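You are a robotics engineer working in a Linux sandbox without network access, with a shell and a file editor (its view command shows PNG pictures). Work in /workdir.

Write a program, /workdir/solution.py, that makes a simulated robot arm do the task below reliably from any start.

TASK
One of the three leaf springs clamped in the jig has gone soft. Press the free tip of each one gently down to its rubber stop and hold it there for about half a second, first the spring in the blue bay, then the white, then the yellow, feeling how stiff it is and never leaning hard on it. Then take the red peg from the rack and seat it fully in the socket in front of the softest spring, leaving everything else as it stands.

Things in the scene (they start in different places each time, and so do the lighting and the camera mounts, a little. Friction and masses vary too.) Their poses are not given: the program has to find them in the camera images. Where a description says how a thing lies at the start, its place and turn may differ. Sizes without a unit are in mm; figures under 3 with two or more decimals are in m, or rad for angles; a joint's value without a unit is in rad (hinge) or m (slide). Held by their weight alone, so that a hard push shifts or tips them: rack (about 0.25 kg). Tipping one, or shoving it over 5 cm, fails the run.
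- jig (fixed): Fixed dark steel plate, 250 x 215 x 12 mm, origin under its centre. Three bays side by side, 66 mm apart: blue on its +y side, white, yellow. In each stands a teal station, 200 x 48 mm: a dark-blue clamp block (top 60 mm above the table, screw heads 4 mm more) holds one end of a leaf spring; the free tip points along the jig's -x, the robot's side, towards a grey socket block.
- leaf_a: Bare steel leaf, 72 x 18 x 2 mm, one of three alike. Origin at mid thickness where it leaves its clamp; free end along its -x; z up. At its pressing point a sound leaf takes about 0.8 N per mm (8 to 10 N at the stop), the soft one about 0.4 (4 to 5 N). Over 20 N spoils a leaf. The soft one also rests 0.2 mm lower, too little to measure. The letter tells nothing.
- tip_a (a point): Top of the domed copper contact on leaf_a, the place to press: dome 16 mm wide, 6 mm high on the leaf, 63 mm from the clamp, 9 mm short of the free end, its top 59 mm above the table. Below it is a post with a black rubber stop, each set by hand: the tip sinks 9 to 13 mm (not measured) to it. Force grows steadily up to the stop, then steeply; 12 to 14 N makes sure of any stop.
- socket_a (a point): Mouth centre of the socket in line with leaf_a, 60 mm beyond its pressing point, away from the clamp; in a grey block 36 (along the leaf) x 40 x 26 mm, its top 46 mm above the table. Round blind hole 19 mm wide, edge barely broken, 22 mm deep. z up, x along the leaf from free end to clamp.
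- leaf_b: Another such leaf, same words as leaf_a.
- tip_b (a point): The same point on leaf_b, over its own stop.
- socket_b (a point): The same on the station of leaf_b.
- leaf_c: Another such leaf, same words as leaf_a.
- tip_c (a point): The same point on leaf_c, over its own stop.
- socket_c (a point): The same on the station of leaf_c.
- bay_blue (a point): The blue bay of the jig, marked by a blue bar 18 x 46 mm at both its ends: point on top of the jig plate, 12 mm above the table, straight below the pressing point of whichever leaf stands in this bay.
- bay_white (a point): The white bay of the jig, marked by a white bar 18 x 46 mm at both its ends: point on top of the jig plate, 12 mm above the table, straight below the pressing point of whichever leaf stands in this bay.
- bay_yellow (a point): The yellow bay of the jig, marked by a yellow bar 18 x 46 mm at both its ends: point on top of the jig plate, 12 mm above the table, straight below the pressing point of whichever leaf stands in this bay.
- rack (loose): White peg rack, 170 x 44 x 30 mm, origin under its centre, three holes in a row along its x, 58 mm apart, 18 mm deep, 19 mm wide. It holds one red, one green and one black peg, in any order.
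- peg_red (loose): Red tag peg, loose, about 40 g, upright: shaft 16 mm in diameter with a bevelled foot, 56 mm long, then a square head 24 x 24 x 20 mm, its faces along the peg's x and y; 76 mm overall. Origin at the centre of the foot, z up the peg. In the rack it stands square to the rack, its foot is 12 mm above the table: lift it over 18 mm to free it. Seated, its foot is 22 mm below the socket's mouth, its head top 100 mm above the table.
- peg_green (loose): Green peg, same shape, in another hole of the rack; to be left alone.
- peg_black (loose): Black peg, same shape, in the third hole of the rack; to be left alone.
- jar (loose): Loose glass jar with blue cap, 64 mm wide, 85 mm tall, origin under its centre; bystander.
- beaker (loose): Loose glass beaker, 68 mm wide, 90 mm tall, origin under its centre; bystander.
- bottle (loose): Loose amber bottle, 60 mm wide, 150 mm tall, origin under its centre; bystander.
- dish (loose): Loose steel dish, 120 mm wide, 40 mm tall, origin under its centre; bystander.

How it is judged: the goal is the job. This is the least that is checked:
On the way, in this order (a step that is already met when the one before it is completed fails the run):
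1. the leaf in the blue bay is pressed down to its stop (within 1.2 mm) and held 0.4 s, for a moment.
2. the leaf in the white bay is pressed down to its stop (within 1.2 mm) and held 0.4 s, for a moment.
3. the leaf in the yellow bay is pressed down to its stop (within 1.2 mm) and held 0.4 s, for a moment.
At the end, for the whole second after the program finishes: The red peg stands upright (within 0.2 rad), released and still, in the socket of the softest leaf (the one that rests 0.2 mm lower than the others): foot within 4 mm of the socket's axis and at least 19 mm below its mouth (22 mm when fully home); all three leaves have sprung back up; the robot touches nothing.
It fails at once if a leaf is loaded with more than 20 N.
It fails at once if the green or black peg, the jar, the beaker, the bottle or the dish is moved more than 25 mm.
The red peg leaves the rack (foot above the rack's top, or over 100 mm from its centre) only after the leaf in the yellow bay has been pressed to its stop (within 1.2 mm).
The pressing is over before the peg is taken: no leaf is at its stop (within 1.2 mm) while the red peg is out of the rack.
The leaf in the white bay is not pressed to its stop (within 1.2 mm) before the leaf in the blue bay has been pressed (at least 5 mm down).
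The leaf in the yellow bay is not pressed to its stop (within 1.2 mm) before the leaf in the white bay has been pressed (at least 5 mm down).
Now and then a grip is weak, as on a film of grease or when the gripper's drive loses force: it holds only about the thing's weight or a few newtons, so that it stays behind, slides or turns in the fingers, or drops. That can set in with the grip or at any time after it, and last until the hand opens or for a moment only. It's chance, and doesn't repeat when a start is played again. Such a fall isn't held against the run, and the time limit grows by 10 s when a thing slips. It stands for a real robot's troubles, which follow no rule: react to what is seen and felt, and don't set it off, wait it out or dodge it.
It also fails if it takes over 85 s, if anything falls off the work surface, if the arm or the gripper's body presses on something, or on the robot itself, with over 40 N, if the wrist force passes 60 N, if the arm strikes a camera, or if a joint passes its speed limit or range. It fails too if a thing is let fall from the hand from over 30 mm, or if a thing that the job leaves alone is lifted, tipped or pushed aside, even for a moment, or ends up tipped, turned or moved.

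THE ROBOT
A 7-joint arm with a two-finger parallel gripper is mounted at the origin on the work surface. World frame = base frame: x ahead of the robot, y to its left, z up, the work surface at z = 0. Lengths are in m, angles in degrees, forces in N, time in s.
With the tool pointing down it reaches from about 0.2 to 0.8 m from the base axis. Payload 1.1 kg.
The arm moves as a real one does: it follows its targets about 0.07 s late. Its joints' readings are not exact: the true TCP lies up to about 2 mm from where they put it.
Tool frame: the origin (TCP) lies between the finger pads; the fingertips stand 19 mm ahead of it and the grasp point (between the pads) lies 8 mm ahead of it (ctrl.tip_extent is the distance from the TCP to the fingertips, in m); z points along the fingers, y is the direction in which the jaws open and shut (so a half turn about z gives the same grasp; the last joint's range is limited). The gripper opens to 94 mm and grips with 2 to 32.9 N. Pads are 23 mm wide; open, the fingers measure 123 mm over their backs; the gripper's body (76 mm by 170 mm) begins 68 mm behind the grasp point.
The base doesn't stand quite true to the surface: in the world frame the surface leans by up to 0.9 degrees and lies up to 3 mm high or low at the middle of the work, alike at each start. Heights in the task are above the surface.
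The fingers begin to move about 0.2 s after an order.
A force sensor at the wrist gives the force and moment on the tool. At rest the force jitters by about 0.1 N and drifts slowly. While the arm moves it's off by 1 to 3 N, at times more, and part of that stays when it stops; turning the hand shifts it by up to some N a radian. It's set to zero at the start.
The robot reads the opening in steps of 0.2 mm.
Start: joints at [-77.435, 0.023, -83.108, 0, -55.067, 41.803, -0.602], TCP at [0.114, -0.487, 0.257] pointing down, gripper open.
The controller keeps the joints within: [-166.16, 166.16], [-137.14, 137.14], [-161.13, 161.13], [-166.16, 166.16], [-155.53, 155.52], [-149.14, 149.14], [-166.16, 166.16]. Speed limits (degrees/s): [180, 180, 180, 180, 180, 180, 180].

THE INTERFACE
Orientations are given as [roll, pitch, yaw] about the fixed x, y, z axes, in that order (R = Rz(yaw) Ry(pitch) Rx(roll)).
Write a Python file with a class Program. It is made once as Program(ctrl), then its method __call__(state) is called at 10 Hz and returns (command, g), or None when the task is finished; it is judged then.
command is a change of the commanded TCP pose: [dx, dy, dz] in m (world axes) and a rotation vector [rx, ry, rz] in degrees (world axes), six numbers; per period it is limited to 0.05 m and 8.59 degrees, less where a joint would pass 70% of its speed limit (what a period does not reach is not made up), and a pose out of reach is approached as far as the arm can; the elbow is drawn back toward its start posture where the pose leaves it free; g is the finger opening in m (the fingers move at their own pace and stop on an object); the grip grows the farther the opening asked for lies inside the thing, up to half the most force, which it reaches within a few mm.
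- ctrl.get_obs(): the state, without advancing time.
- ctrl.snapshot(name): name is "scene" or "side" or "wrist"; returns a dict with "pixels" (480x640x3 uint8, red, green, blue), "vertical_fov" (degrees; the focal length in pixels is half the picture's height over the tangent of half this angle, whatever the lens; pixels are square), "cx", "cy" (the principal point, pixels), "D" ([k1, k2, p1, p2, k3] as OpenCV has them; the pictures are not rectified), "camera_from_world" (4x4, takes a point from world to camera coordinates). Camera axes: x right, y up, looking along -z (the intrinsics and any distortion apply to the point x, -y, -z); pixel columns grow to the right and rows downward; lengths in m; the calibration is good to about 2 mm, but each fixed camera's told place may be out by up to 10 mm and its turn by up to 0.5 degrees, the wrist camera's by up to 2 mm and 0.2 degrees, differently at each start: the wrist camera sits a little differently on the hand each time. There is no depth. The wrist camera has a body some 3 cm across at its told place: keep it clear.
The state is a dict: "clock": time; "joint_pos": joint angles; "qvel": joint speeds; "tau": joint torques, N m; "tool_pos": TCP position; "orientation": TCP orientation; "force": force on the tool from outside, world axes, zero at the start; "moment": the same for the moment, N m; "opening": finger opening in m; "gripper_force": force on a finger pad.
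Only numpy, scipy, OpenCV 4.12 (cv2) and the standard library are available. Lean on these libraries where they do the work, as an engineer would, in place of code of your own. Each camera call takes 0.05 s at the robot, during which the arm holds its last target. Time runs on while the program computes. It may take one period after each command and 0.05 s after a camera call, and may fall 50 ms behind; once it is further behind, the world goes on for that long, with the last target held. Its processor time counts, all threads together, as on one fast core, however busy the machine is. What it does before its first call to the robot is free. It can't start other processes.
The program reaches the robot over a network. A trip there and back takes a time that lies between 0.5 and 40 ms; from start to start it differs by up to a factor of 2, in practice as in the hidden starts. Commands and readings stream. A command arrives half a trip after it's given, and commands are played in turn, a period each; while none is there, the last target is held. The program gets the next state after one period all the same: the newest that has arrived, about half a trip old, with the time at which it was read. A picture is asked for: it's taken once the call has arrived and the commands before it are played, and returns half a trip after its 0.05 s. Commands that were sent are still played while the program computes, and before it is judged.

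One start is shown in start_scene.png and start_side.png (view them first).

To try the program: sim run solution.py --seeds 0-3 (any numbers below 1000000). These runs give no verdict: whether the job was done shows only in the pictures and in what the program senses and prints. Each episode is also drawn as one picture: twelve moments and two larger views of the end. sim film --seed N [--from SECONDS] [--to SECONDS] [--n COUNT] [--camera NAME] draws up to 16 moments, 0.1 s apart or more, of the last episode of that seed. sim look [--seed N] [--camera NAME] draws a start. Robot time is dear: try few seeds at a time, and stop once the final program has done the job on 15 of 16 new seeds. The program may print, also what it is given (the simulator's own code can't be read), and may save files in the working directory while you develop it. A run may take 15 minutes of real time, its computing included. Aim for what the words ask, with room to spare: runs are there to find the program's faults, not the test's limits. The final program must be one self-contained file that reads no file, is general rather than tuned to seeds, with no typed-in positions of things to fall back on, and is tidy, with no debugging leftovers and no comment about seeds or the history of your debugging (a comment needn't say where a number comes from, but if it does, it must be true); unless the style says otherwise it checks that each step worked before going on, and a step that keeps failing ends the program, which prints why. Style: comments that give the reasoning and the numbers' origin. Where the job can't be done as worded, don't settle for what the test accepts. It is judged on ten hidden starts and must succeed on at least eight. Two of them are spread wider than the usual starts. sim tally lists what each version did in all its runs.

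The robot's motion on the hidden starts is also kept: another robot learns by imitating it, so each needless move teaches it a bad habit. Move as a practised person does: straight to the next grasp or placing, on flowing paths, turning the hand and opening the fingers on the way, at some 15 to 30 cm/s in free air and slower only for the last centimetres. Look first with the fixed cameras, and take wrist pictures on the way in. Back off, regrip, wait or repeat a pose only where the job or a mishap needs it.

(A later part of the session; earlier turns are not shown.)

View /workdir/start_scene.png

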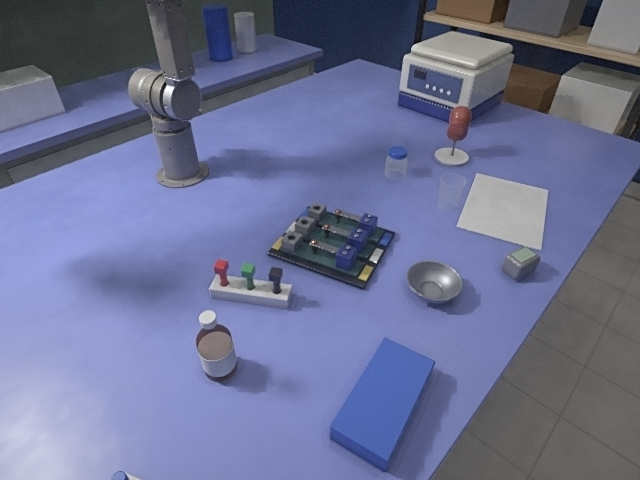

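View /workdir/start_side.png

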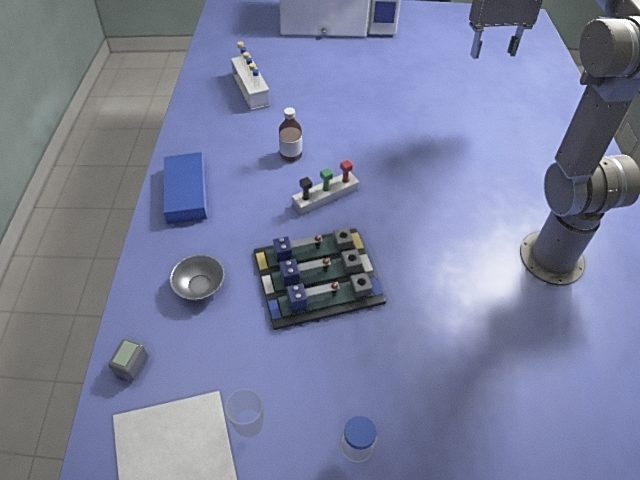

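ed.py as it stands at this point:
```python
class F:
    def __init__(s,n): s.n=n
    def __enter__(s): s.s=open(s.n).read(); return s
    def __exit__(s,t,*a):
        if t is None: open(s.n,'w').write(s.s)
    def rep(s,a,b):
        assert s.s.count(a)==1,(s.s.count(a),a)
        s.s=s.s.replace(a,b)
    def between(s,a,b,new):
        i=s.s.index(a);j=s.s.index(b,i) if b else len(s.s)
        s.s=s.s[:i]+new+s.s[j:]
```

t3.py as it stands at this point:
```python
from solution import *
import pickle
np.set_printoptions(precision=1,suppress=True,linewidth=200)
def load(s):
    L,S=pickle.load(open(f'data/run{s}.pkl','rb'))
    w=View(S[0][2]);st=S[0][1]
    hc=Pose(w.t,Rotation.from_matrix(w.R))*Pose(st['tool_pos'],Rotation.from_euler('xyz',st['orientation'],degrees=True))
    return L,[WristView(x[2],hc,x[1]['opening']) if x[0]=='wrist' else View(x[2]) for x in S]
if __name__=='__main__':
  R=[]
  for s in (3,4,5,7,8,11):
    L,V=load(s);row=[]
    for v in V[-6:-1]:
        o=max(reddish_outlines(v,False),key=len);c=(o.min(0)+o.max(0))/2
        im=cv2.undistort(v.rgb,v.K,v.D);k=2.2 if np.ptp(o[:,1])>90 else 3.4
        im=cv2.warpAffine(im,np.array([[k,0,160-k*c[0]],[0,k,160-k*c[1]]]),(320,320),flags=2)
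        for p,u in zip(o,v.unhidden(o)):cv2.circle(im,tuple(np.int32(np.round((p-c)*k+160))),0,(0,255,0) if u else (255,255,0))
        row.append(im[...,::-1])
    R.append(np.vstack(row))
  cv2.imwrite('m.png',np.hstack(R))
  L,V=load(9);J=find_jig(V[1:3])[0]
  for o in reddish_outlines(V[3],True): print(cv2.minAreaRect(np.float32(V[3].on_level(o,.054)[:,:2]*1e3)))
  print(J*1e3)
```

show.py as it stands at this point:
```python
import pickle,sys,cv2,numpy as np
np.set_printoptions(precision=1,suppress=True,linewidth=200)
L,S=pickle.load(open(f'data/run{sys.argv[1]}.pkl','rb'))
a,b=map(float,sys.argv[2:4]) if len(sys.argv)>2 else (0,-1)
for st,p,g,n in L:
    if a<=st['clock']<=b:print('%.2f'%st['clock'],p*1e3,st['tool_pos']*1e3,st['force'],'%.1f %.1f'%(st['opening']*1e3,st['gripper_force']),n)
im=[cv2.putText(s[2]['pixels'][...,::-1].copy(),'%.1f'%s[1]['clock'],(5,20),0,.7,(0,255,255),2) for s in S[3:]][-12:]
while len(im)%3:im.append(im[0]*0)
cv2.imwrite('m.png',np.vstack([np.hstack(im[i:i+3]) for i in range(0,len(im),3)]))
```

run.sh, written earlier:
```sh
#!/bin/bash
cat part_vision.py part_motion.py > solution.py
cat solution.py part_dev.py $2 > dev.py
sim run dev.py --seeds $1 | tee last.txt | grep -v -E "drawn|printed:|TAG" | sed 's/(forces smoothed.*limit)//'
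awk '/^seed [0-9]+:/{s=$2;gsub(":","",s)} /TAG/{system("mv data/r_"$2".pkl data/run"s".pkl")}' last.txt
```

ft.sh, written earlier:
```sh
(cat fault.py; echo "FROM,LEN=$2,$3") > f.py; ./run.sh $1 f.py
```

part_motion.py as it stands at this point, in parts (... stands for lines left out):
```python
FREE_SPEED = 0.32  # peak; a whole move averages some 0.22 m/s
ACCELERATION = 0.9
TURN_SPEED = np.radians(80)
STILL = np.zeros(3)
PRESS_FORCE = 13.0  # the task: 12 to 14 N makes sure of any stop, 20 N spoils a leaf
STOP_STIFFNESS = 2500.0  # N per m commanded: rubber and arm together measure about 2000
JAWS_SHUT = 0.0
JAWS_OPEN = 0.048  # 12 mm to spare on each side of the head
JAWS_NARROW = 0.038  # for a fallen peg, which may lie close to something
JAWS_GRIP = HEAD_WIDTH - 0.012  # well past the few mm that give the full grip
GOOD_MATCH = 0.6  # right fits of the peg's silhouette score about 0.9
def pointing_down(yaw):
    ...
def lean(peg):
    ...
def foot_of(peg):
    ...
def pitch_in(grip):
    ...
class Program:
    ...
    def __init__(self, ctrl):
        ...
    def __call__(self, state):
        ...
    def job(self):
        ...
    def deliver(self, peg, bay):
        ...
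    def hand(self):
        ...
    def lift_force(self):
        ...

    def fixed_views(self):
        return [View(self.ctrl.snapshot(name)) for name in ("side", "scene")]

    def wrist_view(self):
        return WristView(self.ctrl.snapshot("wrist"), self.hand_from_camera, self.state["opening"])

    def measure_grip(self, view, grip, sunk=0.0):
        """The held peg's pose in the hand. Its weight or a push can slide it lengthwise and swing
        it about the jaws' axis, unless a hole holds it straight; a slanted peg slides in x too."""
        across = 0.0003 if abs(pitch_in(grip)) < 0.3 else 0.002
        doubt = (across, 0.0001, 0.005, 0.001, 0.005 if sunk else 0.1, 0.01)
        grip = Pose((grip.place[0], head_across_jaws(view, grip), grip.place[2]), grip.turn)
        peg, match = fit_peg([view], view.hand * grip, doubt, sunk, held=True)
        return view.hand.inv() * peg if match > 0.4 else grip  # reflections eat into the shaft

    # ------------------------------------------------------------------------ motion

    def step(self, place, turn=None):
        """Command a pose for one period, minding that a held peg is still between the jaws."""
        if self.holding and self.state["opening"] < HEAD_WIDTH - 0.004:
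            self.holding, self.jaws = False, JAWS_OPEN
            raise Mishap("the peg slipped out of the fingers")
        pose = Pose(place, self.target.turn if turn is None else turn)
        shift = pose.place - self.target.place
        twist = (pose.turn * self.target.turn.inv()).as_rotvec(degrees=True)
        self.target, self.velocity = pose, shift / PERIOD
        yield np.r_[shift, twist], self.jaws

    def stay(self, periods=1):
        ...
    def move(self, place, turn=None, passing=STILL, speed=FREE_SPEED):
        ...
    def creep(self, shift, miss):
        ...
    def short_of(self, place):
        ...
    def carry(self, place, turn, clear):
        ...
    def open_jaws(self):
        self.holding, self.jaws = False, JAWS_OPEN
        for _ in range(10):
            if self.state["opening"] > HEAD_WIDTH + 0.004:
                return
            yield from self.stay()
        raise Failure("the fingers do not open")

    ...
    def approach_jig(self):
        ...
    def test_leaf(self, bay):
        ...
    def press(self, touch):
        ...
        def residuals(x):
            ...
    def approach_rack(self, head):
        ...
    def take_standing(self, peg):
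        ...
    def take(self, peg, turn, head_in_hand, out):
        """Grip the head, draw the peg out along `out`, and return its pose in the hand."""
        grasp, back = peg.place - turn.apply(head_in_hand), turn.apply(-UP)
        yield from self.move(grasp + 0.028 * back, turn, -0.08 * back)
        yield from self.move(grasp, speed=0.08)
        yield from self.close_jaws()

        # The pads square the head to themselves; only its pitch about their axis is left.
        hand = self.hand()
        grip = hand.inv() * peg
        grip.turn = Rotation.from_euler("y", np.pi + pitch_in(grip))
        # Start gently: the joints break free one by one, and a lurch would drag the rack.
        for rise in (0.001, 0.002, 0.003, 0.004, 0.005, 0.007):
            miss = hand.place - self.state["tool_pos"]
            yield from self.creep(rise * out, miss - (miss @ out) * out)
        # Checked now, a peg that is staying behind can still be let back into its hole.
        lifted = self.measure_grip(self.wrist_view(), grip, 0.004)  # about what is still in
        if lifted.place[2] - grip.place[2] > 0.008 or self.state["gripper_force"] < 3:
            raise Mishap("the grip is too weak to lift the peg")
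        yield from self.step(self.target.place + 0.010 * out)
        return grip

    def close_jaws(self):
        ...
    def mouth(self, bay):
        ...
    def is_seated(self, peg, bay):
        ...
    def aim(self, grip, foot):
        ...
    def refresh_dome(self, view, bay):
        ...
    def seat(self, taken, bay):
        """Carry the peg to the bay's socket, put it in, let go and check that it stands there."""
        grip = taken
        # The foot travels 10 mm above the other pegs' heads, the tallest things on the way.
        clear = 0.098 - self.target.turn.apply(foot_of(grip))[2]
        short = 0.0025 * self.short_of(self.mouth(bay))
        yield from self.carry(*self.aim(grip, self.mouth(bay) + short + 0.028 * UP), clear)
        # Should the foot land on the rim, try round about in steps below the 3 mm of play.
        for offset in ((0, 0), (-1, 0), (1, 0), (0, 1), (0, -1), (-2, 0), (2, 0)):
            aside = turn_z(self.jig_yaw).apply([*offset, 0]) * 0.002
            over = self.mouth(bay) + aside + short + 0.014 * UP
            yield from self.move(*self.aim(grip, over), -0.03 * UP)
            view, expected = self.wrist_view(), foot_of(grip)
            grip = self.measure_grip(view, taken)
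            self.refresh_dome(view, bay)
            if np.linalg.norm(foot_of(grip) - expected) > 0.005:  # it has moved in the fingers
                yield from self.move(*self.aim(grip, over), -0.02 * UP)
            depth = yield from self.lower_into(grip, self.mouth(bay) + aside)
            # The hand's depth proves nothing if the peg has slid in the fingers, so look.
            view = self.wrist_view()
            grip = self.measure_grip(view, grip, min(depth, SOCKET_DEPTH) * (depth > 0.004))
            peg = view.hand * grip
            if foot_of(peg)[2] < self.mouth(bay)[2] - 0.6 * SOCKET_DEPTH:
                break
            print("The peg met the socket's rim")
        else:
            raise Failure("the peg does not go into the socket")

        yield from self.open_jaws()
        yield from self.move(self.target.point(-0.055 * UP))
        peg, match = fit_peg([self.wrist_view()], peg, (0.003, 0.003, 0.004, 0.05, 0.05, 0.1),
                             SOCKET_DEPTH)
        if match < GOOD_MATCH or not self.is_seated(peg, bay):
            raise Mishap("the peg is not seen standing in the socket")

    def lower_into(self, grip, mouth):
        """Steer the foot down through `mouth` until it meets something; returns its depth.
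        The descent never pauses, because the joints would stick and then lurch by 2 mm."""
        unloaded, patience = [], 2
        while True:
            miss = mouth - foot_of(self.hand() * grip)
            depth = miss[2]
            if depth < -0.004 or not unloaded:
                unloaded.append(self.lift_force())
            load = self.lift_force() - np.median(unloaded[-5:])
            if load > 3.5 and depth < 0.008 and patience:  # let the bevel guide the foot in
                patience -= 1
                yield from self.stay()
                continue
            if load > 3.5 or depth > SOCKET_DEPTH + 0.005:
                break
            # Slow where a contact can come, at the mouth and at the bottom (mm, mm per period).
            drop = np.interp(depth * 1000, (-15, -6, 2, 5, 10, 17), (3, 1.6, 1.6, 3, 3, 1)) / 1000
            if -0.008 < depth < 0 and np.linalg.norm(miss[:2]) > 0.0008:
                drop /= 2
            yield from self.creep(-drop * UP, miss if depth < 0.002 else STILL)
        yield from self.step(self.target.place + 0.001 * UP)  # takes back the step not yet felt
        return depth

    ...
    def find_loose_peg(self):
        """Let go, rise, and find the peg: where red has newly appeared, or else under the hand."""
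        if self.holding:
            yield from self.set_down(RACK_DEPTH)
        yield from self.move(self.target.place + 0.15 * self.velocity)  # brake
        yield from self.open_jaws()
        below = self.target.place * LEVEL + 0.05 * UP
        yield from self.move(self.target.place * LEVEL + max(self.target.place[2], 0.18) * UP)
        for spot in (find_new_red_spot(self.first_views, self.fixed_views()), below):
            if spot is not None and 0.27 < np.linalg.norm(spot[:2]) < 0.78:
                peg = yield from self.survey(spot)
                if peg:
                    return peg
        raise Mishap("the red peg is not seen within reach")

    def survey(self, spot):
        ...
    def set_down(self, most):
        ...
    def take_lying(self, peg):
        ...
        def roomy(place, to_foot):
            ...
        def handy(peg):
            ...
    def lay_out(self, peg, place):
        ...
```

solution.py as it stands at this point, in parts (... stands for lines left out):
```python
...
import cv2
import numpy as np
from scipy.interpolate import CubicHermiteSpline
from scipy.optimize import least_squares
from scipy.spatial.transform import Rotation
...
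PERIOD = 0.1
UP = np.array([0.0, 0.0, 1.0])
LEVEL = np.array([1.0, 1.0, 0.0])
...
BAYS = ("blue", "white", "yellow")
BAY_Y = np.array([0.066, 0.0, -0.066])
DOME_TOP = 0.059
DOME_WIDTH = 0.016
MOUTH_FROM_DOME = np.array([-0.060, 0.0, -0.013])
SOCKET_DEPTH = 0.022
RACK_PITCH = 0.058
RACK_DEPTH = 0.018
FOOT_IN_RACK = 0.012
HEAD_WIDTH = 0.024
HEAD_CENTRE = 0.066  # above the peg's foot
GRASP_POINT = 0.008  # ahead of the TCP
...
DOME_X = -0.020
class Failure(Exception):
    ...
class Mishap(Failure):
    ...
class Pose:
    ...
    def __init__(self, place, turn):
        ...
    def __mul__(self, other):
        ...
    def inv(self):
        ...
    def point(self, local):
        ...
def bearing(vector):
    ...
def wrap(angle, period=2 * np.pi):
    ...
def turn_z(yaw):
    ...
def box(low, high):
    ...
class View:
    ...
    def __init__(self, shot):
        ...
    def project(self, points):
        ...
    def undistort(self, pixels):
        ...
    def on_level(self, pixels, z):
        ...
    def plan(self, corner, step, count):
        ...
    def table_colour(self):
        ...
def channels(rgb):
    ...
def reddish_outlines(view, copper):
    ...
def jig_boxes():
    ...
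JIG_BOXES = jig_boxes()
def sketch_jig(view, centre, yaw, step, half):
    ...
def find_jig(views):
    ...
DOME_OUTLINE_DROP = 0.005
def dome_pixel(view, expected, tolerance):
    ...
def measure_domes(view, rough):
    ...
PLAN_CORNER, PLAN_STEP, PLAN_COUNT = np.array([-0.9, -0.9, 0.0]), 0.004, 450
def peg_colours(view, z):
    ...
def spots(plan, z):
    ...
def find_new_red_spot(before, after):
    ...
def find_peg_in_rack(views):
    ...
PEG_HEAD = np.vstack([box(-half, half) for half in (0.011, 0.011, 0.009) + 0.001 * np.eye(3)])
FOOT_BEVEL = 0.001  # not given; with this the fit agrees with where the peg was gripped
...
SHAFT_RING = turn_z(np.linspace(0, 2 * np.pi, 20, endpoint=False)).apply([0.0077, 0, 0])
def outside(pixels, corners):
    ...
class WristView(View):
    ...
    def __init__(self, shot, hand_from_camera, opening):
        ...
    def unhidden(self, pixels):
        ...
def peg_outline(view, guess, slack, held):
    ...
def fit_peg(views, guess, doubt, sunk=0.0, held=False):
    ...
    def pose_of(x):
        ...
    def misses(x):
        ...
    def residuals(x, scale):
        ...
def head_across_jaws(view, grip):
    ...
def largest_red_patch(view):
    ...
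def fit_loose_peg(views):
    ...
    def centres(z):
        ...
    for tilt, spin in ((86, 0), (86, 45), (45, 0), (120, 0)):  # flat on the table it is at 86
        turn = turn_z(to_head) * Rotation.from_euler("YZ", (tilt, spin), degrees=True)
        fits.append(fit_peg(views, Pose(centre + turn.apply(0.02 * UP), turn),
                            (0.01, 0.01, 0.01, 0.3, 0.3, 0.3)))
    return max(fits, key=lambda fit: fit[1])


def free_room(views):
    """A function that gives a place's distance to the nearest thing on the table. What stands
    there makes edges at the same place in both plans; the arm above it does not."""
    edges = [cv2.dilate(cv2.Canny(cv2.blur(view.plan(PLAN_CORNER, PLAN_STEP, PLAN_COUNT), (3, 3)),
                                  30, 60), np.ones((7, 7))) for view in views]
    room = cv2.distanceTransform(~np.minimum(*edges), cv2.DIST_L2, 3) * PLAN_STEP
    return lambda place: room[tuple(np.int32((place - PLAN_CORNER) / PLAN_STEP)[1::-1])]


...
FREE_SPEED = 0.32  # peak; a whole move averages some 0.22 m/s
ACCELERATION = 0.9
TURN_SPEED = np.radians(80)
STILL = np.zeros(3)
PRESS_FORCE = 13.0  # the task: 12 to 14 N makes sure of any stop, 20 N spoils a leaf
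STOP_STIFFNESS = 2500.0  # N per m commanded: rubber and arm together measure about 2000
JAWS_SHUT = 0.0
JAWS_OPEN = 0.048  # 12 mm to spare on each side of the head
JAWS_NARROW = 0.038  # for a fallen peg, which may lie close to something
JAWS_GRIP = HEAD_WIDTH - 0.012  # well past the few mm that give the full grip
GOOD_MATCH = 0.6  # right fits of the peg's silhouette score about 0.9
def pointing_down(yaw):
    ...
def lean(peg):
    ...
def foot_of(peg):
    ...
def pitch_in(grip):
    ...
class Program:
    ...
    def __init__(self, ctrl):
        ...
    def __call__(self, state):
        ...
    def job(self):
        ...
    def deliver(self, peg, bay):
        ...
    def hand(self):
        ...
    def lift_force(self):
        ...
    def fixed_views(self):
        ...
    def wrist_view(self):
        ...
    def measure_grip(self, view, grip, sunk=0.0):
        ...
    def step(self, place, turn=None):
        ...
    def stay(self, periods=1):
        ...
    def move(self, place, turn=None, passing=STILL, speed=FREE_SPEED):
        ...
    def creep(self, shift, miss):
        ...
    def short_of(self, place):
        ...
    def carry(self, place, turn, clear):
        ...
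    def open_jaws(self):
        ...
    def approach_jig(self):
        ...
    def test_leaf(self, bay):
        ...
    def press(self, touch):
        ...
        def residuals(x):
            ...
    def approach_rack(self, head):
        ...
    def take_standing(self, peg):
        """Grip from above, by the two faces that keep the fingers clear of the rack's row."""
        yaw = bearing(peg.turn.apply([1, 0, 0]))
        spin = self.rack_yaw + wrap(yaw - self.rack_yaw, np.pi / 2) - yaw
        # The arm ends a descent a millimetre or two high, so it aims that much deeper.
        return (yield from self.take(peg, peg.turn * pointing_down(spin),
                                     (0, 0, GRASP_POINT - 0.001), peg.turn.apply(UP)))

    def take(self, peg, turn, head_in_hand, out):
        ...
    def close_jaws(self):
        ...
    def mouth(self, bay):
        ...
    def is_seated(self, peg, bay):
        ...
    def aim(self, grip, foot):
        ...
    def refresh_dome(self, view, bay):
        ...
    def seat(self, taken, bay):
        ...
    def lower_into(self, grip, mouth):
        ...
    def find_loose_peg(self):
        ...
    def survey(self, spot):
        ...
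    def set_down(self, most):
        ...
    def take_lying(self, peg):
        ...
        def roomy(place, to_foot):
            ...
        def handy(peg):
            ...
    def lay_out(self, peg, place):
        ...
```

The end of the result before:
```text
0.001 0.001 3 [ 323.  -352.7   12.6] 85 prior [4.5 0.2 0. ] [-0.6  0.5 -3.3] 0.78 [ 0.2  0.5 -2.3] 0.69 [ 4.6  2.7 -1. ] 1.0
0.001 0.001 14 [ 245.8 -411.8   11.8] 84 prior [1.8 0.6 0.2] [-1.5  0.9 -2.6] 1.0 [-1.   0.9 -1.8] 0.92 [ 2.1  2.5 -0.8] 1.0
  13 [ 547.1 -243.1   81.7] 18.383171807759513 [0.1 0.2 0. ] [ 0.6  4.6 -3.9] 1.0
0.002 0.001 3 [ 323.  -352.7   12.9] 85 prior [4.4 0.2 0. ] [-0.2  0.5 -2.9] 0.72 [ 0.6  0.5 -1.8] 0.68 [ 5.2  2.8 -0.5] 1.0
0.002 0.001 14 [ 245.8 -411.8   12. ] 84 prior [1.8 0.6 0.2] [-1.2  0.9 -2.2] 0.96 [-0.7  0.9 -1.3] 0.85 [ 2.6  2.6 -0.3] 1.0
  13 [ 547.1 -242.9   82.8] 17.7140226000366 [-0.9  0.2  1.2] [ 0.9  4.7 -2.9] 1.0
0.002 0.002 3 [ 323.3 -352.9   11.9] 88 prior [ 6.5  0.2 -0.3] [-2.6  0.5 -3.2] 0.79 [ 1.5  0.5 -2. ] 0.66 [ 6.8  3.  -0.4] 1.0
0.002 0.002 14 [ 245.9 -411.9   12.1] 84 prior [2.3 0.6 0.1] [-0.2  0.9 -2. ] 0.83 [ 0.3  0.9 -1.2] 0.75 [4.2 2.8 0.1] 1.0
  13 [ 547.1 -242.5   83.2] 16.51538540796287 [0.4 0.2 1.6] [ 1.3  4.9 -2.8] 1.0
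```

```bash
cd /workdir; python3 - <<'E'
from ed import F
with F('part_motion.py') as f:
    f.between("    def measure_grip","    # -----",'''    def measure_grip(self, view, grip, sunk=0.0):
        """The held peg's pose in the hand. Its weight or a push can slide it lengthwise, and swing
        it about the jaws' axis unless it is in a hole. After an awkward pick it can also sit askew
        between the pads; that is allowed only when needed, since reflections can mimic it."""
        grip = Pose((grip.place[0], head_across_jaws(view, grip), grip.place[2]), grip.turn)
        slanted = abs(pitch_in(grip)) > 0.3
        for askew in (0.002, 0.06):
            doubt = (0.0003, 0.0001, 0.005, askew, 0.005 if sunk else 0.1, askew)
            peg, match = fit_peg([view], view.hand * grip, doubt, sunk, held=True)
            if sunk or (match > 0.85 and not slanted):
                break
        return view.hand.inv() * peg if match > 0.3 else grip  # reflections eat into the shaft

''')
    f.between("        if lifted.place[2] - grip","        yield from self.step(self.target.place + 0.010",'''        if lifted.place[2] - grip.place[2] > 0.008:
            raise Mishap("the peg stays behind")
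        if self.state["gripper_force"] < 3:
            yield from self.set_down(0.016)
            raise Mishap("the grip has lost its force")
''')
    f.between("        if self.holding:\n            yield from self.set_down","        below =",'''        self.holding, self.jaws = False, JAWS_OPEN
        yield from self.move(self.target.place + 0.15 * self.velocity)  # brake
        yield from self.open_jaws()
''')
    f.rep("expected) > 0.005","expected) > 0.003")
    f.between("        unloaded, patience","            if depth < -0.004",'''        unloaded, depth = [], -np.inf
        while True:
            miss = mouth - foot_of(self.hand() * grip)
            depth, stalled = miss[2], miss[2] - depth < 0.0003
''')
    f.between("            if load > 3.5 and depth < 0.008","            # Slow where",'''            # Above the bottom it takes more to give up: the bevel may yet guide the foot in.
            enough = 3 if depth > SOCKET_DEPTH - 0.005 else 7
            if (load > enough and stalled) or load > 20 or depth > SOCKET_DEPTH + 0.005:
                break
''')
    f.rep("                drop /= 2\n","                drop /= 2\n            if load > 3:\n                drop = 0.0006 if load < enough else 0.0\n")
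    f.rep("0.001 * UP)  # takes back the step not yet felt","0.001 * UP)  # ease off")
E
sed -i 's/grep -v -E "drawn|printed:|TAG"/grep -v -E "drawn|printed:|TAG${Q:+|  fit}"/' run.sh; export Q=1
bash ft.sh 13 1 9; bash ft.sh 3 20 3; bash ft.sh 9 9 3; bash ft.sh 5 25 3
```

```text
seed 13: ran (19.02 s, 0.37 s of it while the program computed)
  peaks : {'wrist_N': 5.9, 'joint_speed': 0.27}
    The softest leaf is in the white bay
    Mishap: the peg stays behind
    SURVEY 9.4 [ 549.2 -257.    50. ] (array([ 547.4, -256.3,   83.2]), 3, 57)
    The red peg is seated in the white bay
1 run
seed 3: ran (32.84 s, 0.53 s of it while the program computed)
  peaks : {'wrist_N': 6.1, 'joint_speed': 0.46}
    The softest leaf is in the white bay
    Mishap: the peg slipped out of the fingers
    SURVEY 11.9 [524.  28.  30.] (array([520.6,  33.9,  23.3]), 78, -87)
    SURVEY 22.2 [ 327.4 -351.    10. ] (array([ 322.8, -352.9,   11.7]), 87, -44)
    The red peg is seated in the white bay
1 run
seed 9: ran (18.77 s, 0.3 s of it while the program computed)
  peaks : {'wrist_N': 7.35, 'joint_speed': 0.24}
    The softest leaf is in the white bay
    Mishap: the peg stays behind
    SURVEY 9.4 [ 511.1 -223.9   50. ] (array([ 508.4, -223.7,   80.3]), 2, 102)
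    The red peg is seated in the white bay
1 run
seed 5: ran (34.38 s, 0.63 s of it while the program computed)
  peaks : {'wrist_N': 14.45, 'joint_speed': 0.45}
    The softest leaf is in the white bay
    Mishap: the peg slipped out of the fingers
    SURVEY 12.5 [424. 252.  30.] (array([420.1, 245.7,  14.5]), 86, -34)
    SURVEY 22.1 [383.3 288.9  10. ] (array([383.4, 286.9,  12.9]), 85, 37)
    The peg met the socket's rim
    The red peg is seated in the white bay
1 run
```

```bash
cd /workdir; export Q=1; ls -t pics | head -1; cp pics/$(ls -t pics | head -1) f5.png; bash ft.sh 4 10 3; bash ft.sh 7 20 3; bash ft.sh 6 19 3;  bash ft.sh 15 27 3; bash ft.sh 12 7 2; python3 -c "
import pickle,cv2,numpy as np
R=[]
for s in (4,7,6,15,12):
    L,S=pickle.load(open(f'data/run{s}.pkl','rb'));W=[x for x in S if x[0]=='side']
    R.append(np.vstack([x[2]['pixels'][100:420,130:510,::-1] for x in (W[0],W[1],W[-1])]))
cv2.imwrite('m.png',np.hstack(R))"
```

View /workdir/m.png

View /workdir/f5.png

```text
film_45_5.png
seed 4: ran (30.35 s, 0.53 s of it while the program computed)
  peaks : {'wrist_N': 19.58, 'joint_speed': 0.46}
    The softest leaf is in the white bay
    Mishap: the peg slipped out of the fingers
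    SURVEY 9.8 [ 544. -156.   30.] (array([ 545. , -165.6,   12.6]), 87, -84)
    SURVEY 19.5 [ 308.5 -367.7   10. ] (array([ 306.9, -367.7,   10.6]), 85, -50)
    The red peg is seated in the white bay
1 run
seed 7: ran (35.66 s, 0.53 s of it while the program computed)
  peaks : {'wrist_N': 11.24, 'joint_speed': 0.46}
    The softest leaf is in the white bay
    Mishap: the peg slipped out of the fingers
    SURVEY 11.5 [392.  80.  30.] (array([386.6,  90.3,  14.7]), 85, -133)
    SURVEY 25.0 [232.7 419.8  10. ] (array([232. , 418. ,  10.2]), 87, 61)
    The red peg is seated in the white bay
1 run
seed 6: ran (19.42 s, 0.36 s of it while the program computed)
  peaks : {'wrist_N': 6.47, 'joint_speed': 0.32}
    The softest leaf is in the white bay
    Mishap: the peg slipped out of the fingers
    SURVEY 11.2 [420. 160.  30.] (array([472. , 101.4,  79. ]), 16, 79)
    The red peg is seated in the white bay
1 run
seed 15: ran (24.6 s, 0.35 s of it while the program computed)
  peaks : {'wrist_N': 15.08, 'joint_speed': 0.55}
    The softest leaf is in the white bay
    Mishap: the peg slipped out of the fingers
    SURVEY 11.9 [396. 152.  30.] (array([459.1,  83.8,  81.3]), 2, -11)
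    The peg met the socket's rim
    The red peg is seated in the white bay
1 run
seed 12: ran (19.56 s, 0.3 s of it while the program computed)
  peaks : {'wrist_N': 7.73, 'joint_speed': 0.38}
    The softest leaf is in the white bay
    Mishap: the peg slipped out of the fingers
    SURVEY 10.1 [ 536. -120.   30.] (array([ 568.4, -142.7,   79.8]), 34, -8)
    The red peg is seated in the white bay
1 run
```

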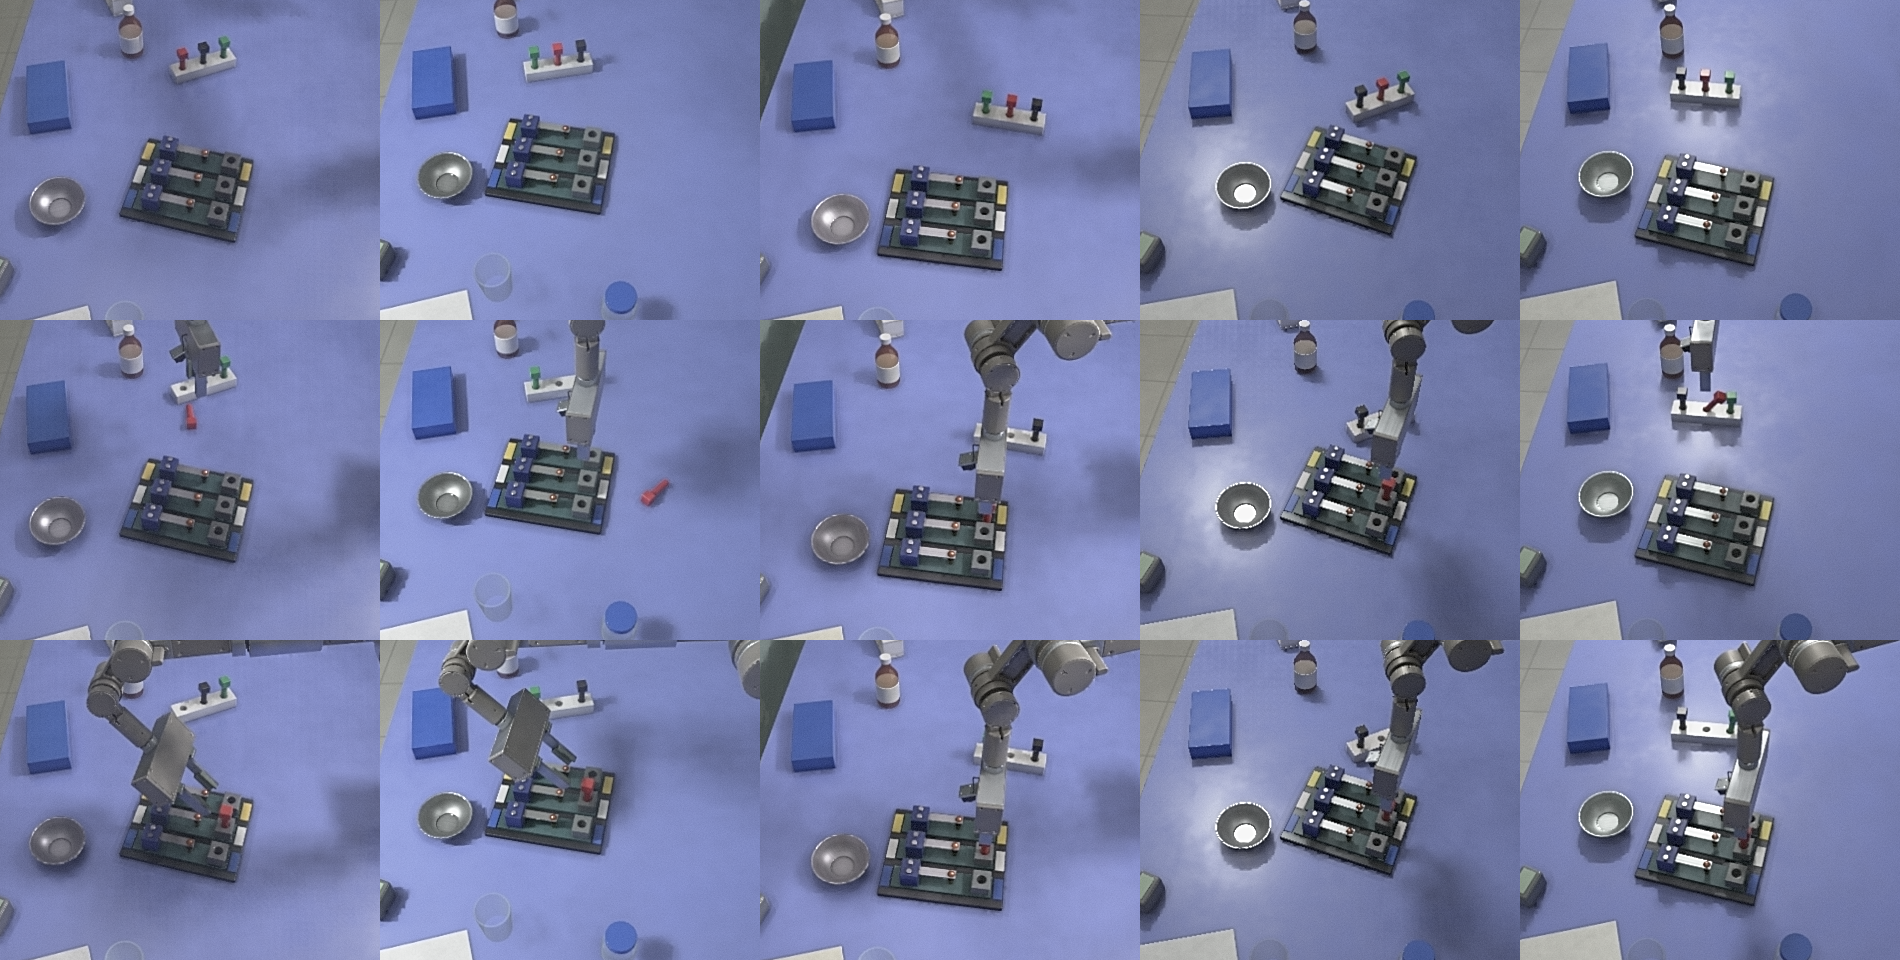

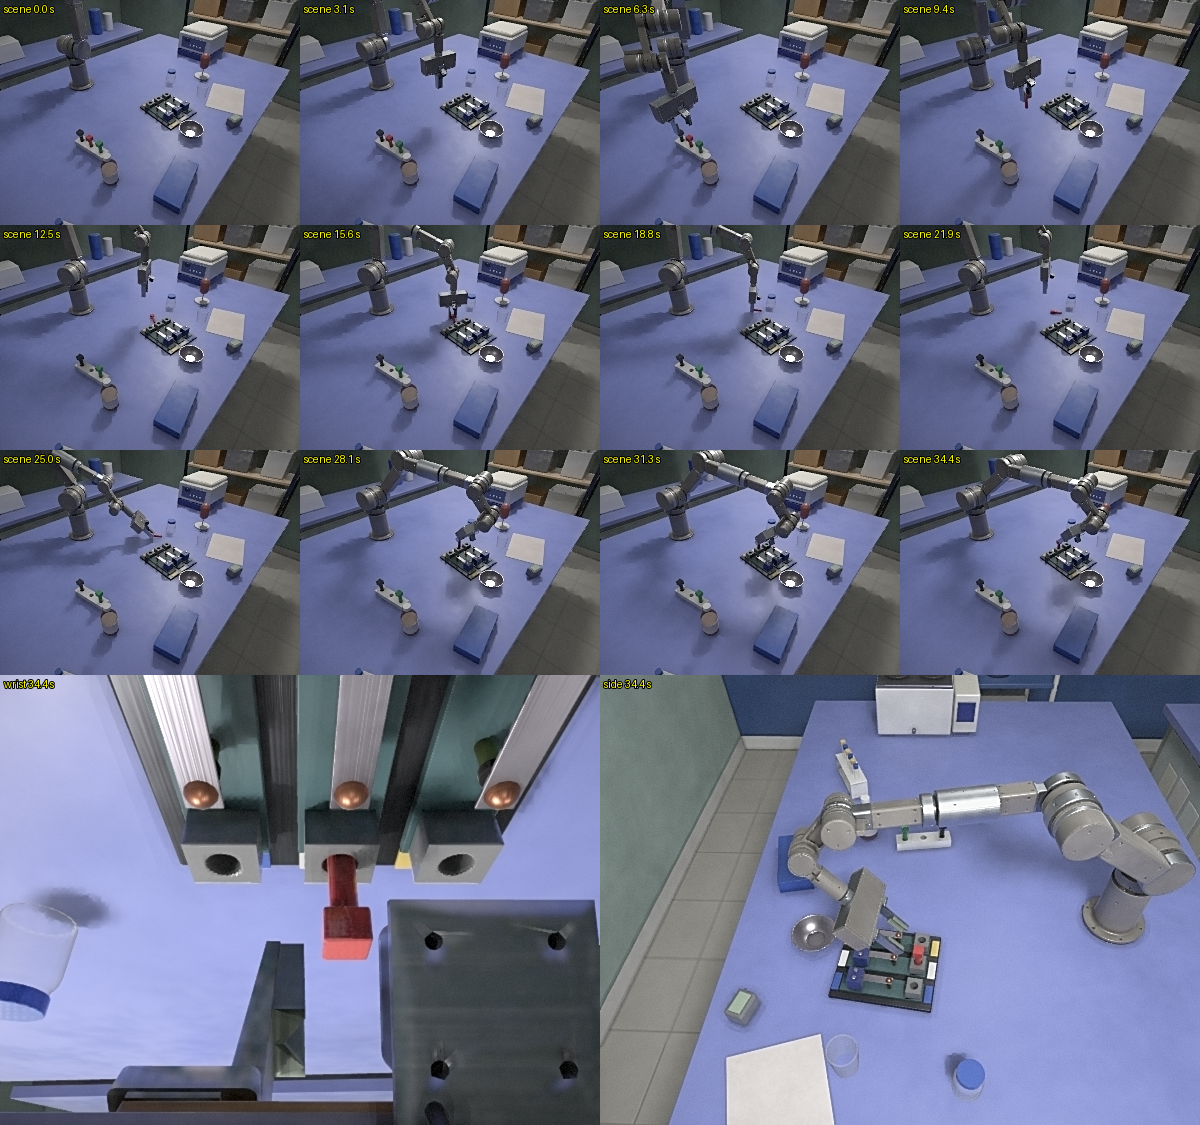

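```bash
cd /workdir; python3 - <<'E'
from ed import F
with F('part_vision.py') as f:
    f.rep("def free_room",'''def bottle_near(views, place):
    """Whether the bottle's white cap, 150 mm up, is within about 0.11 m of `place`: the 93 mm
    to the corners of the gripper's body, and the cameras' error. Only a thing at that height
    is at the same spot in both plans."""
    white = []
    for view in views:
        _, g, b = channels(view.plan(place * LEVEL + [-0.14, -0.14, 0.145], PLAN_STEP, 71))
        white.append(cv2.dilate(cv2.blur(g - 0.85 * b, (5, 5)), np.ones((5, 5))))
    hits = np.argwhere(np.minimum(*white) > 14)
    return bool((np.linalg.norm(hits - 35, axis=1) * PLAN_STEP < 0.10).any())


def free_room''')
with F('part_motion.py') as f:
    f.between("        # The arm ends a descent","    def take(",'''        # The arm ends a descent about 1 mm high, so it aims that much deeper. The gripper's body
        # is then 146 mm above the table; beside the bottle a shallower grip lifts it clear.
        ahead = GRASP_POINT + (0.006 if bottle_near(self.first_views, peg.place) else -0.001)
        turn = peg.turn * pointing_down(spin)
        return (yield from self.take(peg, turn, (0, 0, ahead), peg.turn.apply(UP)))

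''')
    f.rep("        yield from self.move(self.target.place + 0.15 * self.velocity)  # brake\n","        braking = 0.7 * self.velocity * np.linalg.norm(self.velocity) / ACCELERATION\n        yield from self.move(self.target.place + braking)\n")
E
cat part_vision.py part_motion.py > solution.py; python3 -c "
from t3 import *
for s in range(3,17):
    L,V=load(s);r,_=find_peg_in_rack(V[1:3])
    G=np.array([(x,y,0) for x in np.arange(.3,.9,.03) for y in np.arange(-.55,-.1,.03)]);H=G[[bottle_near(V[1:3],g) for g in G]]
    print(s,r[:2]*100,bottle_near(V[1:3],r),len(H),len(H) and (H.min(0)[:2]*100,H.max(0)[:2]*100))
"; echo "
bottle_near=lambda *a:True" > f.py; Q=1 ./run.sh 17 f.py; python3 show.py 17 0 40 | grep test_leaf | sed -n 1,72p | cut -c1-105
```

```text
3 [ 59.4 -34. ] True 79 (array([ 60., -55.]), array([ 87., -28.]))
4 [ 55.8 -27. ] False 61 (array([ 60., -49.]), array([ 84., -25.]))
5 [ 51.2 -29. ] False 63 (array([ 60., -46.]), array([ 84., -22.]))
6 [ 41.6 -13.6] False 53 (array([ 63., -46.]), array([ 84., -25.]))
7 [ 59.  -23.8] False 88 (array([ 63., -52.]), array([ 87., -19.]))
8 [ 37.  -28.6] False 41 (array([ 60., -46.]), array([ 78., -28.]))
9 [ 50.2 -20.6] False 59 (array([ 63., -49.]), array([ 87., -28.]))
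10 [ 40.2 -16.4] False 96 (array([ 54., -49.]), array([ 81., -10.]))
11 [ 44.2 -31.2] False 47 (array([ 63., -43.]), array([ 81., -22.]))
12 [ 60.6 -14.8] True 85 (array([ 51., -43.]), array([ 81., -10.]))
13 [ 54.  -25.6] True 88 (array([ 54., -49.]), array([ 81., -19.]))
14 [ 43.4 -34.6] False 52 (array([ 66., -49.]), array([ 87., -28.]))
15 [ 47.  -15.8] False 69 (array([ 57., -49.]), array([ 84., -25.]))
16 [ 38.8 -19.4] False 47 (array([ 60., -46.]), array([ 81., -25.]))
seed 17: ran (24.23 s, 0.1 s of it while the program computed)
  peaks : {'wrist_N': 14.51, 'joint_speed': 0.22}
    blue bay: 0.37 N/mm
    white bay: 0.81 N/mm
    yellow bay: 0.78 N/mm
    The softest leaf is in the blue bay
    The red peg is seated in the blue bay
1 run
3.17 [602.8   0.5 151.6] [586.1 -28.1 163.7] [-0.4  1.6  0.5] 0.4 0.0 test_leaf/move
3.33 [611.1  19.6 140.7] [595.7 -11.  158.1] [-0.3 -1.3  0.3] 0.4 0.0 test_leaf/move
3.42 [619.5  38.3 127.9] [604.2   4.8 151.1] [ 0.7 -0.5  0.3] 0.4 0.0 test_leaf/move
3.52 [626.9  54.5 114.9] [611.7  24.1 139. ] [ 0.1  1.4 -0.9] 0.4 0.0 test_leaf/move
3.62 [632.1  65.8 103.4] [619.6  42.5 125.5] [1.5 1.1 0.9] 0.4 0.0 test_leaf/move
3.73 [634.1  70.   95.2] [626.3  57.7 112.4] [-0.1  2.1 -0.1] 0.4 0.0 test_leaf/move
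3.83 [634.1  70.   87.2] [631.1  67.5 101.3] [0.1 0.1 0.4] 0.4 0.0 test_leaf/move
3.92 [634.1  70.   85.8] [633.8  70.8  94. ] [ 0.9  0.1 -0.2] 0.4 0.0 test_leaf/press/creep
4.03 [634.1  70.   84.4] [636.7  71.   91.1] [ 0.  -0.5 -0.5] 0.4 0.0 test_leaf/press/creep
4.12 [633.6  70.2  83. ] [636.9  71.1  90. ] [ 0.  -0.2 -0.2] 0.4 0.0 test_leaf/press/creep
4.22 [633.3  70.4  81.6] [635.8  71.   87.6] [-0.5  0.3  0.4] 0.4 0.0 test_leaf/press/creep
4.33 [633.2  70.6  80.2] [634.5  70.8  85. ] [0.1 0.1 0.1] 0.4 0.0 test_leaf/press/creep
4.42 [633.2  70.9  78.8] [633.8  70.8  82.9] [-0.1 -0.5  0.8] 0.4 0.0 test_leaf/press/creep
4.53 [633.3  71.1  77.4] [633.5  70.7  81.1] [-0.3 -0.2  0.3] 0.4 0.0 test_leaf/press/creep
4.62 [633.3  71.1  76. ] [633.4  70.7  79.5] [-0.3 -0.1  1.3] 0.4 0.3 test_leaf/press/creep
4.72 [633.3  71.1  74.6] [633.4  70.7  78.1] [-0.4 -0.2  1.2] 0.4 0.5 test_leaf/press/creep
4.83 [633.3  71.1  73.2] [633.3  70.7  76.7] [-1.1 -0.6  1.9] 0.4 0.8 test_leaf/press/creep
4.92 [633.3  71.1  71.8] [633.3  70.7  75.3] [-1.   0.2  2.3] 0.4 1.1 test_leaf/press/creep
5.03 [633.3  71.1  70.4] [633.3  70.7  74. ] [-1.3  0.2  2.7] 0.4 1.3 test_leaf/press/creep
5.12 [633.3  71.1  69. ] [633.3  70.7  72.6] [-1.9 -0.2  3.4] 0.4 1.6 test_leaf/press/creep
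5.22 [633.3  71.1  67.6] [633.4  70.7  71.2] [-1.9  0.1  4.3] 0.4 1.9 test_leaf/press/creep
5.33 [633.3  71.1  66.2] [633.4  70.7  69.8] [-1.9  0.2  4.4] 0.4 2.1 test_leaf/press/creep
5.42 [633.3  71.1  65.2] [633.6  70.7  68.6] [-2.2  0.2  7. ] 0.4 3.3 test_leaf/press/creep
5.53 [633.3  71.1  64.6] [633.6  70.8  68. ] [-3.2 -0.2  9.3] 0.4 4.4 test_leaf/press/creep
5.62 [633.3  71.1  64.1] [633.7  70.7  67.7] [-4.  -0.4 10.7] 0.4 5.1 test_leaf/press/creep
5.72 [633.3  71.1  63.6] [633.7  70.7  67.5] [-4.4 -0.2 11.5] 0.4 5.5 test_leaf/press/creep
5.83 [633.3  71.1  63.6] [633.7  70.7  67.3] [-4.8 -0.2 12.5] 0.4 6.0 test_leaf/press/stay
5.92 [633.3  71.1  63.6] [633.7  70.8  67.2] [-4.9 -0.3 13.1] 0.4 6.3 test_leaf/press/stay
6.03 [633.3  71.1  63.6] [633.7  70.7  67.2] [-5.1 -0.2 13.3] 0.4 6.3 test_leaf/press/stay
6.12 [633.4  71.2  65.5] [633.7  70.8  67.1] [-5.1 -0.2 13.2] 0.4 6.3 test_leaf/move
6.22 [633.6  71.3  70.4] [633.7  70.8  67.1] [-5.1 -0.1 13.2] 0.4 6.3 test_leaf/move
6.33 [633.8  71.5  77.3] [633.7  70.8  67.1] [-5.  -0.2 13.2] 0.4 6.3 test_leaf/move
6.42 [633.9  71.5  85.2] [633.6  70.7  67.7] [-0.7 -0.3 10.6] 0.4 5.2 test_leaf/move
6.53 [633.5  66.8  92.3] [633.2  70.7  70.9] [ 0.7 -0.4  3.6] 0.4 1.8 test_leaf/move
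6.62 [632.5  54.9  97.6] [631.9  70.3  78.2] [0.3 0.1 1.2] 0.4 0.2 test_leaf/move
6.72 [631.3  39.4 100.7] [630.3  67.3  87.2] [-1.2  0.3  0.6] 0.4 0.0 test_leaf/move
6.83 [630.   23.9 101.5] [630.9  54.6  95.6] [-0.9 -0.1 -0.2] 0.4 0.0 test_leaf/move
6.92 [629.   12.   99.8] [632.2  37.2 102.2] [ 1.  -1.3 -0.7] 0.4 0.0 test_leaf/move
7.03 [628.6   7.2  95.2] [632.6  20.7 105.4] [ 0.1 -0.5  0.4] 0.4 0.0 test_leaf/move
7.12 [628.6   7.2  87.2] [630.8   9.3 102.3] [-0.8 -0.5 -0.3] 0.4 0.0 test_leaf/move
7.22 [628.6   7.2  85.8] [628.9   5.3  97.7] [-0.7 -0.5  1. ] 0.4 0.0 test_leaf/press/creep
7.33 [628.6   7.2  84.4] [628.3   5.3  92.3] [ 0.1  1.2 -0.4] 0.4 0.0 test_leaf/press/creep
7.42 [628.6   7.4  83. ] [628.5   5.3  89.3] [-0.   0.3  0. ] 0.4 0.0 test_leaf/press/creep
7.53 [628.6   7.5  81.6] [628.8   5.3  87. ] [-0.  0. -0.] 0.4 0.0 test_leaf/press/creep
7.62 [628.6   7.6  80.2] [628.7   5.3  84.6] [-0.2 -0.   0.6] 0.4 0.0 test_leaf/press/creep
7.72 [628.6   7.8  78.8] [628.6   5.3  82.6] [-0.5 -0.9 -0.1] 0.4 0.0 test_leaf/press/creep
7.83 [628.6   7.9  77.4] [628.6   5.3  80.9] [-0.3 -0.1  0. ] 0.4 0.0 test_leaf/press/creep
7.92 [628.6   7.9  76. ] [628.6   5.3  79.5] [-0.8  0.4  1.8] 0.4 0.6 test_leaf/press/creep
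8.03 [628.6   7.9  74.6] [628.5   5.3  78.3] [-1.1 -0.3  2.8] 0.4 1.1 test_leaf/press/creep
8.12 [628.6   7.9  73.2] [628.5   5.3  77. ] [-1.6 -0.1  4. ] 0.4 1.7 test_leaf/press/creep
8.22 [628.6   7.9  71.9] [628.5   5.3  75.6] [-2.2 -0.3  4.9] 0.4 2.2 test_leaf/press/creep
8.32 [628.6   7.9  70.8] [628.5   5.7  74.3] [-2.8 -3.8  5.9] 0.4 2.8 test_leaf/press/creep
8.43 [628.6   7.9  69.7] [628.5   5.7  73.2] [-3.1 -4.3  6.3] 0.4 3.3 test_leaf/press/creep
8.53 [628.6   7.9  68.8] [628.5   5.7  72.3] [-3.2 -3.9  7.5] 0.4 3.7 test_leaf/press/creep
8.62 [628.6   7.9  68.1] [628.5   5.7  71.5] [-3.6 -4.3  8.2] 0.4 4.0 test_leaf/press/creep
8.72 [628.6   7.9  67.4] [628.6   5.7  70.8] [-3.6 -3.5  8.8] 0.4 4.3 test_leaf/press/creep
8.82 [628.6   7.9  66.9] [628.6   5.7  70.3] [-4.1 -3.6 10.4] 0.4 5.2 test_leaf/press/creep
8.93 [628.6   7.9  66.4] [628.7   5.7  70.2] [-4.5 -4.  11.4] 0.4 5.7 test_leaf/press/creep
9.03 [628.6   7.9  66.4] [628.7   5.7  70. ] [-4.9 -4.  12.5] 0.4 6.3 test_leaf/press/stay
9.12 [628.6   7.9  66.4] [628.7   5.7  70. ] [-5.1 -3.9 13.3] 0.4 6.6 test_leaf/press/stay
9.22 [628.6   7.9  66.4] [628.7   5.7  70. ] [-5.2 -3.9 13.3] 0.4 6.7 test_leaf/press/stay
9.32 [628.6   7.5  67.8] [628.7   5.7  70. ] [-5.3 -3.9 13.4] 0.4 6.7 test_leaf/move
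9.43 [628.6   6.8  71.8] [628.7   5.7  70. ] [-5.3 -3.9 13.4] 0.4 6.7 test_leaf/move
9.53 [628.6   6.1  77.8] [628.7   5.7  70. ] [-5.2 -3.8 13.3] 0.4 6.7 test_leaf/move
9.62 [628.6   5.7  85.2] [628.5   5.7  70.1] [-1.3 -4.1 12.3] 0.4 6.4 test_leaf/move
9.72 [628.3   1.   92.3] [628.4   5.7  72.6] [-0.4 -4.1  6.2] 0.4 3.4 test_leaf/move
9.82 [627.3 -10.9  97.6] [628.1   5.9  78.3] [ 1.8 -1.6  1.9] 0.4 0.9 test_leaf/move
9.93 [626.1 -26.4 100.7] [625.    2.5  85.3] [0.4 0.6 0.3] 0.4 0.0 test_leaf/move
10.03 [624.8 -41.9 101.5] [625.4 -10.9  93.5] [-2.2  0.7  2.1] 0.4 0.0 test_leaf/move
10.12 [623.9 -53.8  99.8] [625.4 -28.8  99.1] [-0.9  0.3  0.6] 0.4 0.0 test_leaf/move
10.22 [623.5 -58.6  95.2] [624.5 -45.4 100.8] [-0.5 -0.2  0.9] 0.4 0.0 test_leaf/move
10.32 [623.5 -58.6  87.2] [623.6 -56.7 100.7] [-0.8 -0.4  0.3] 0.4 0.0 test_leaf/move
```

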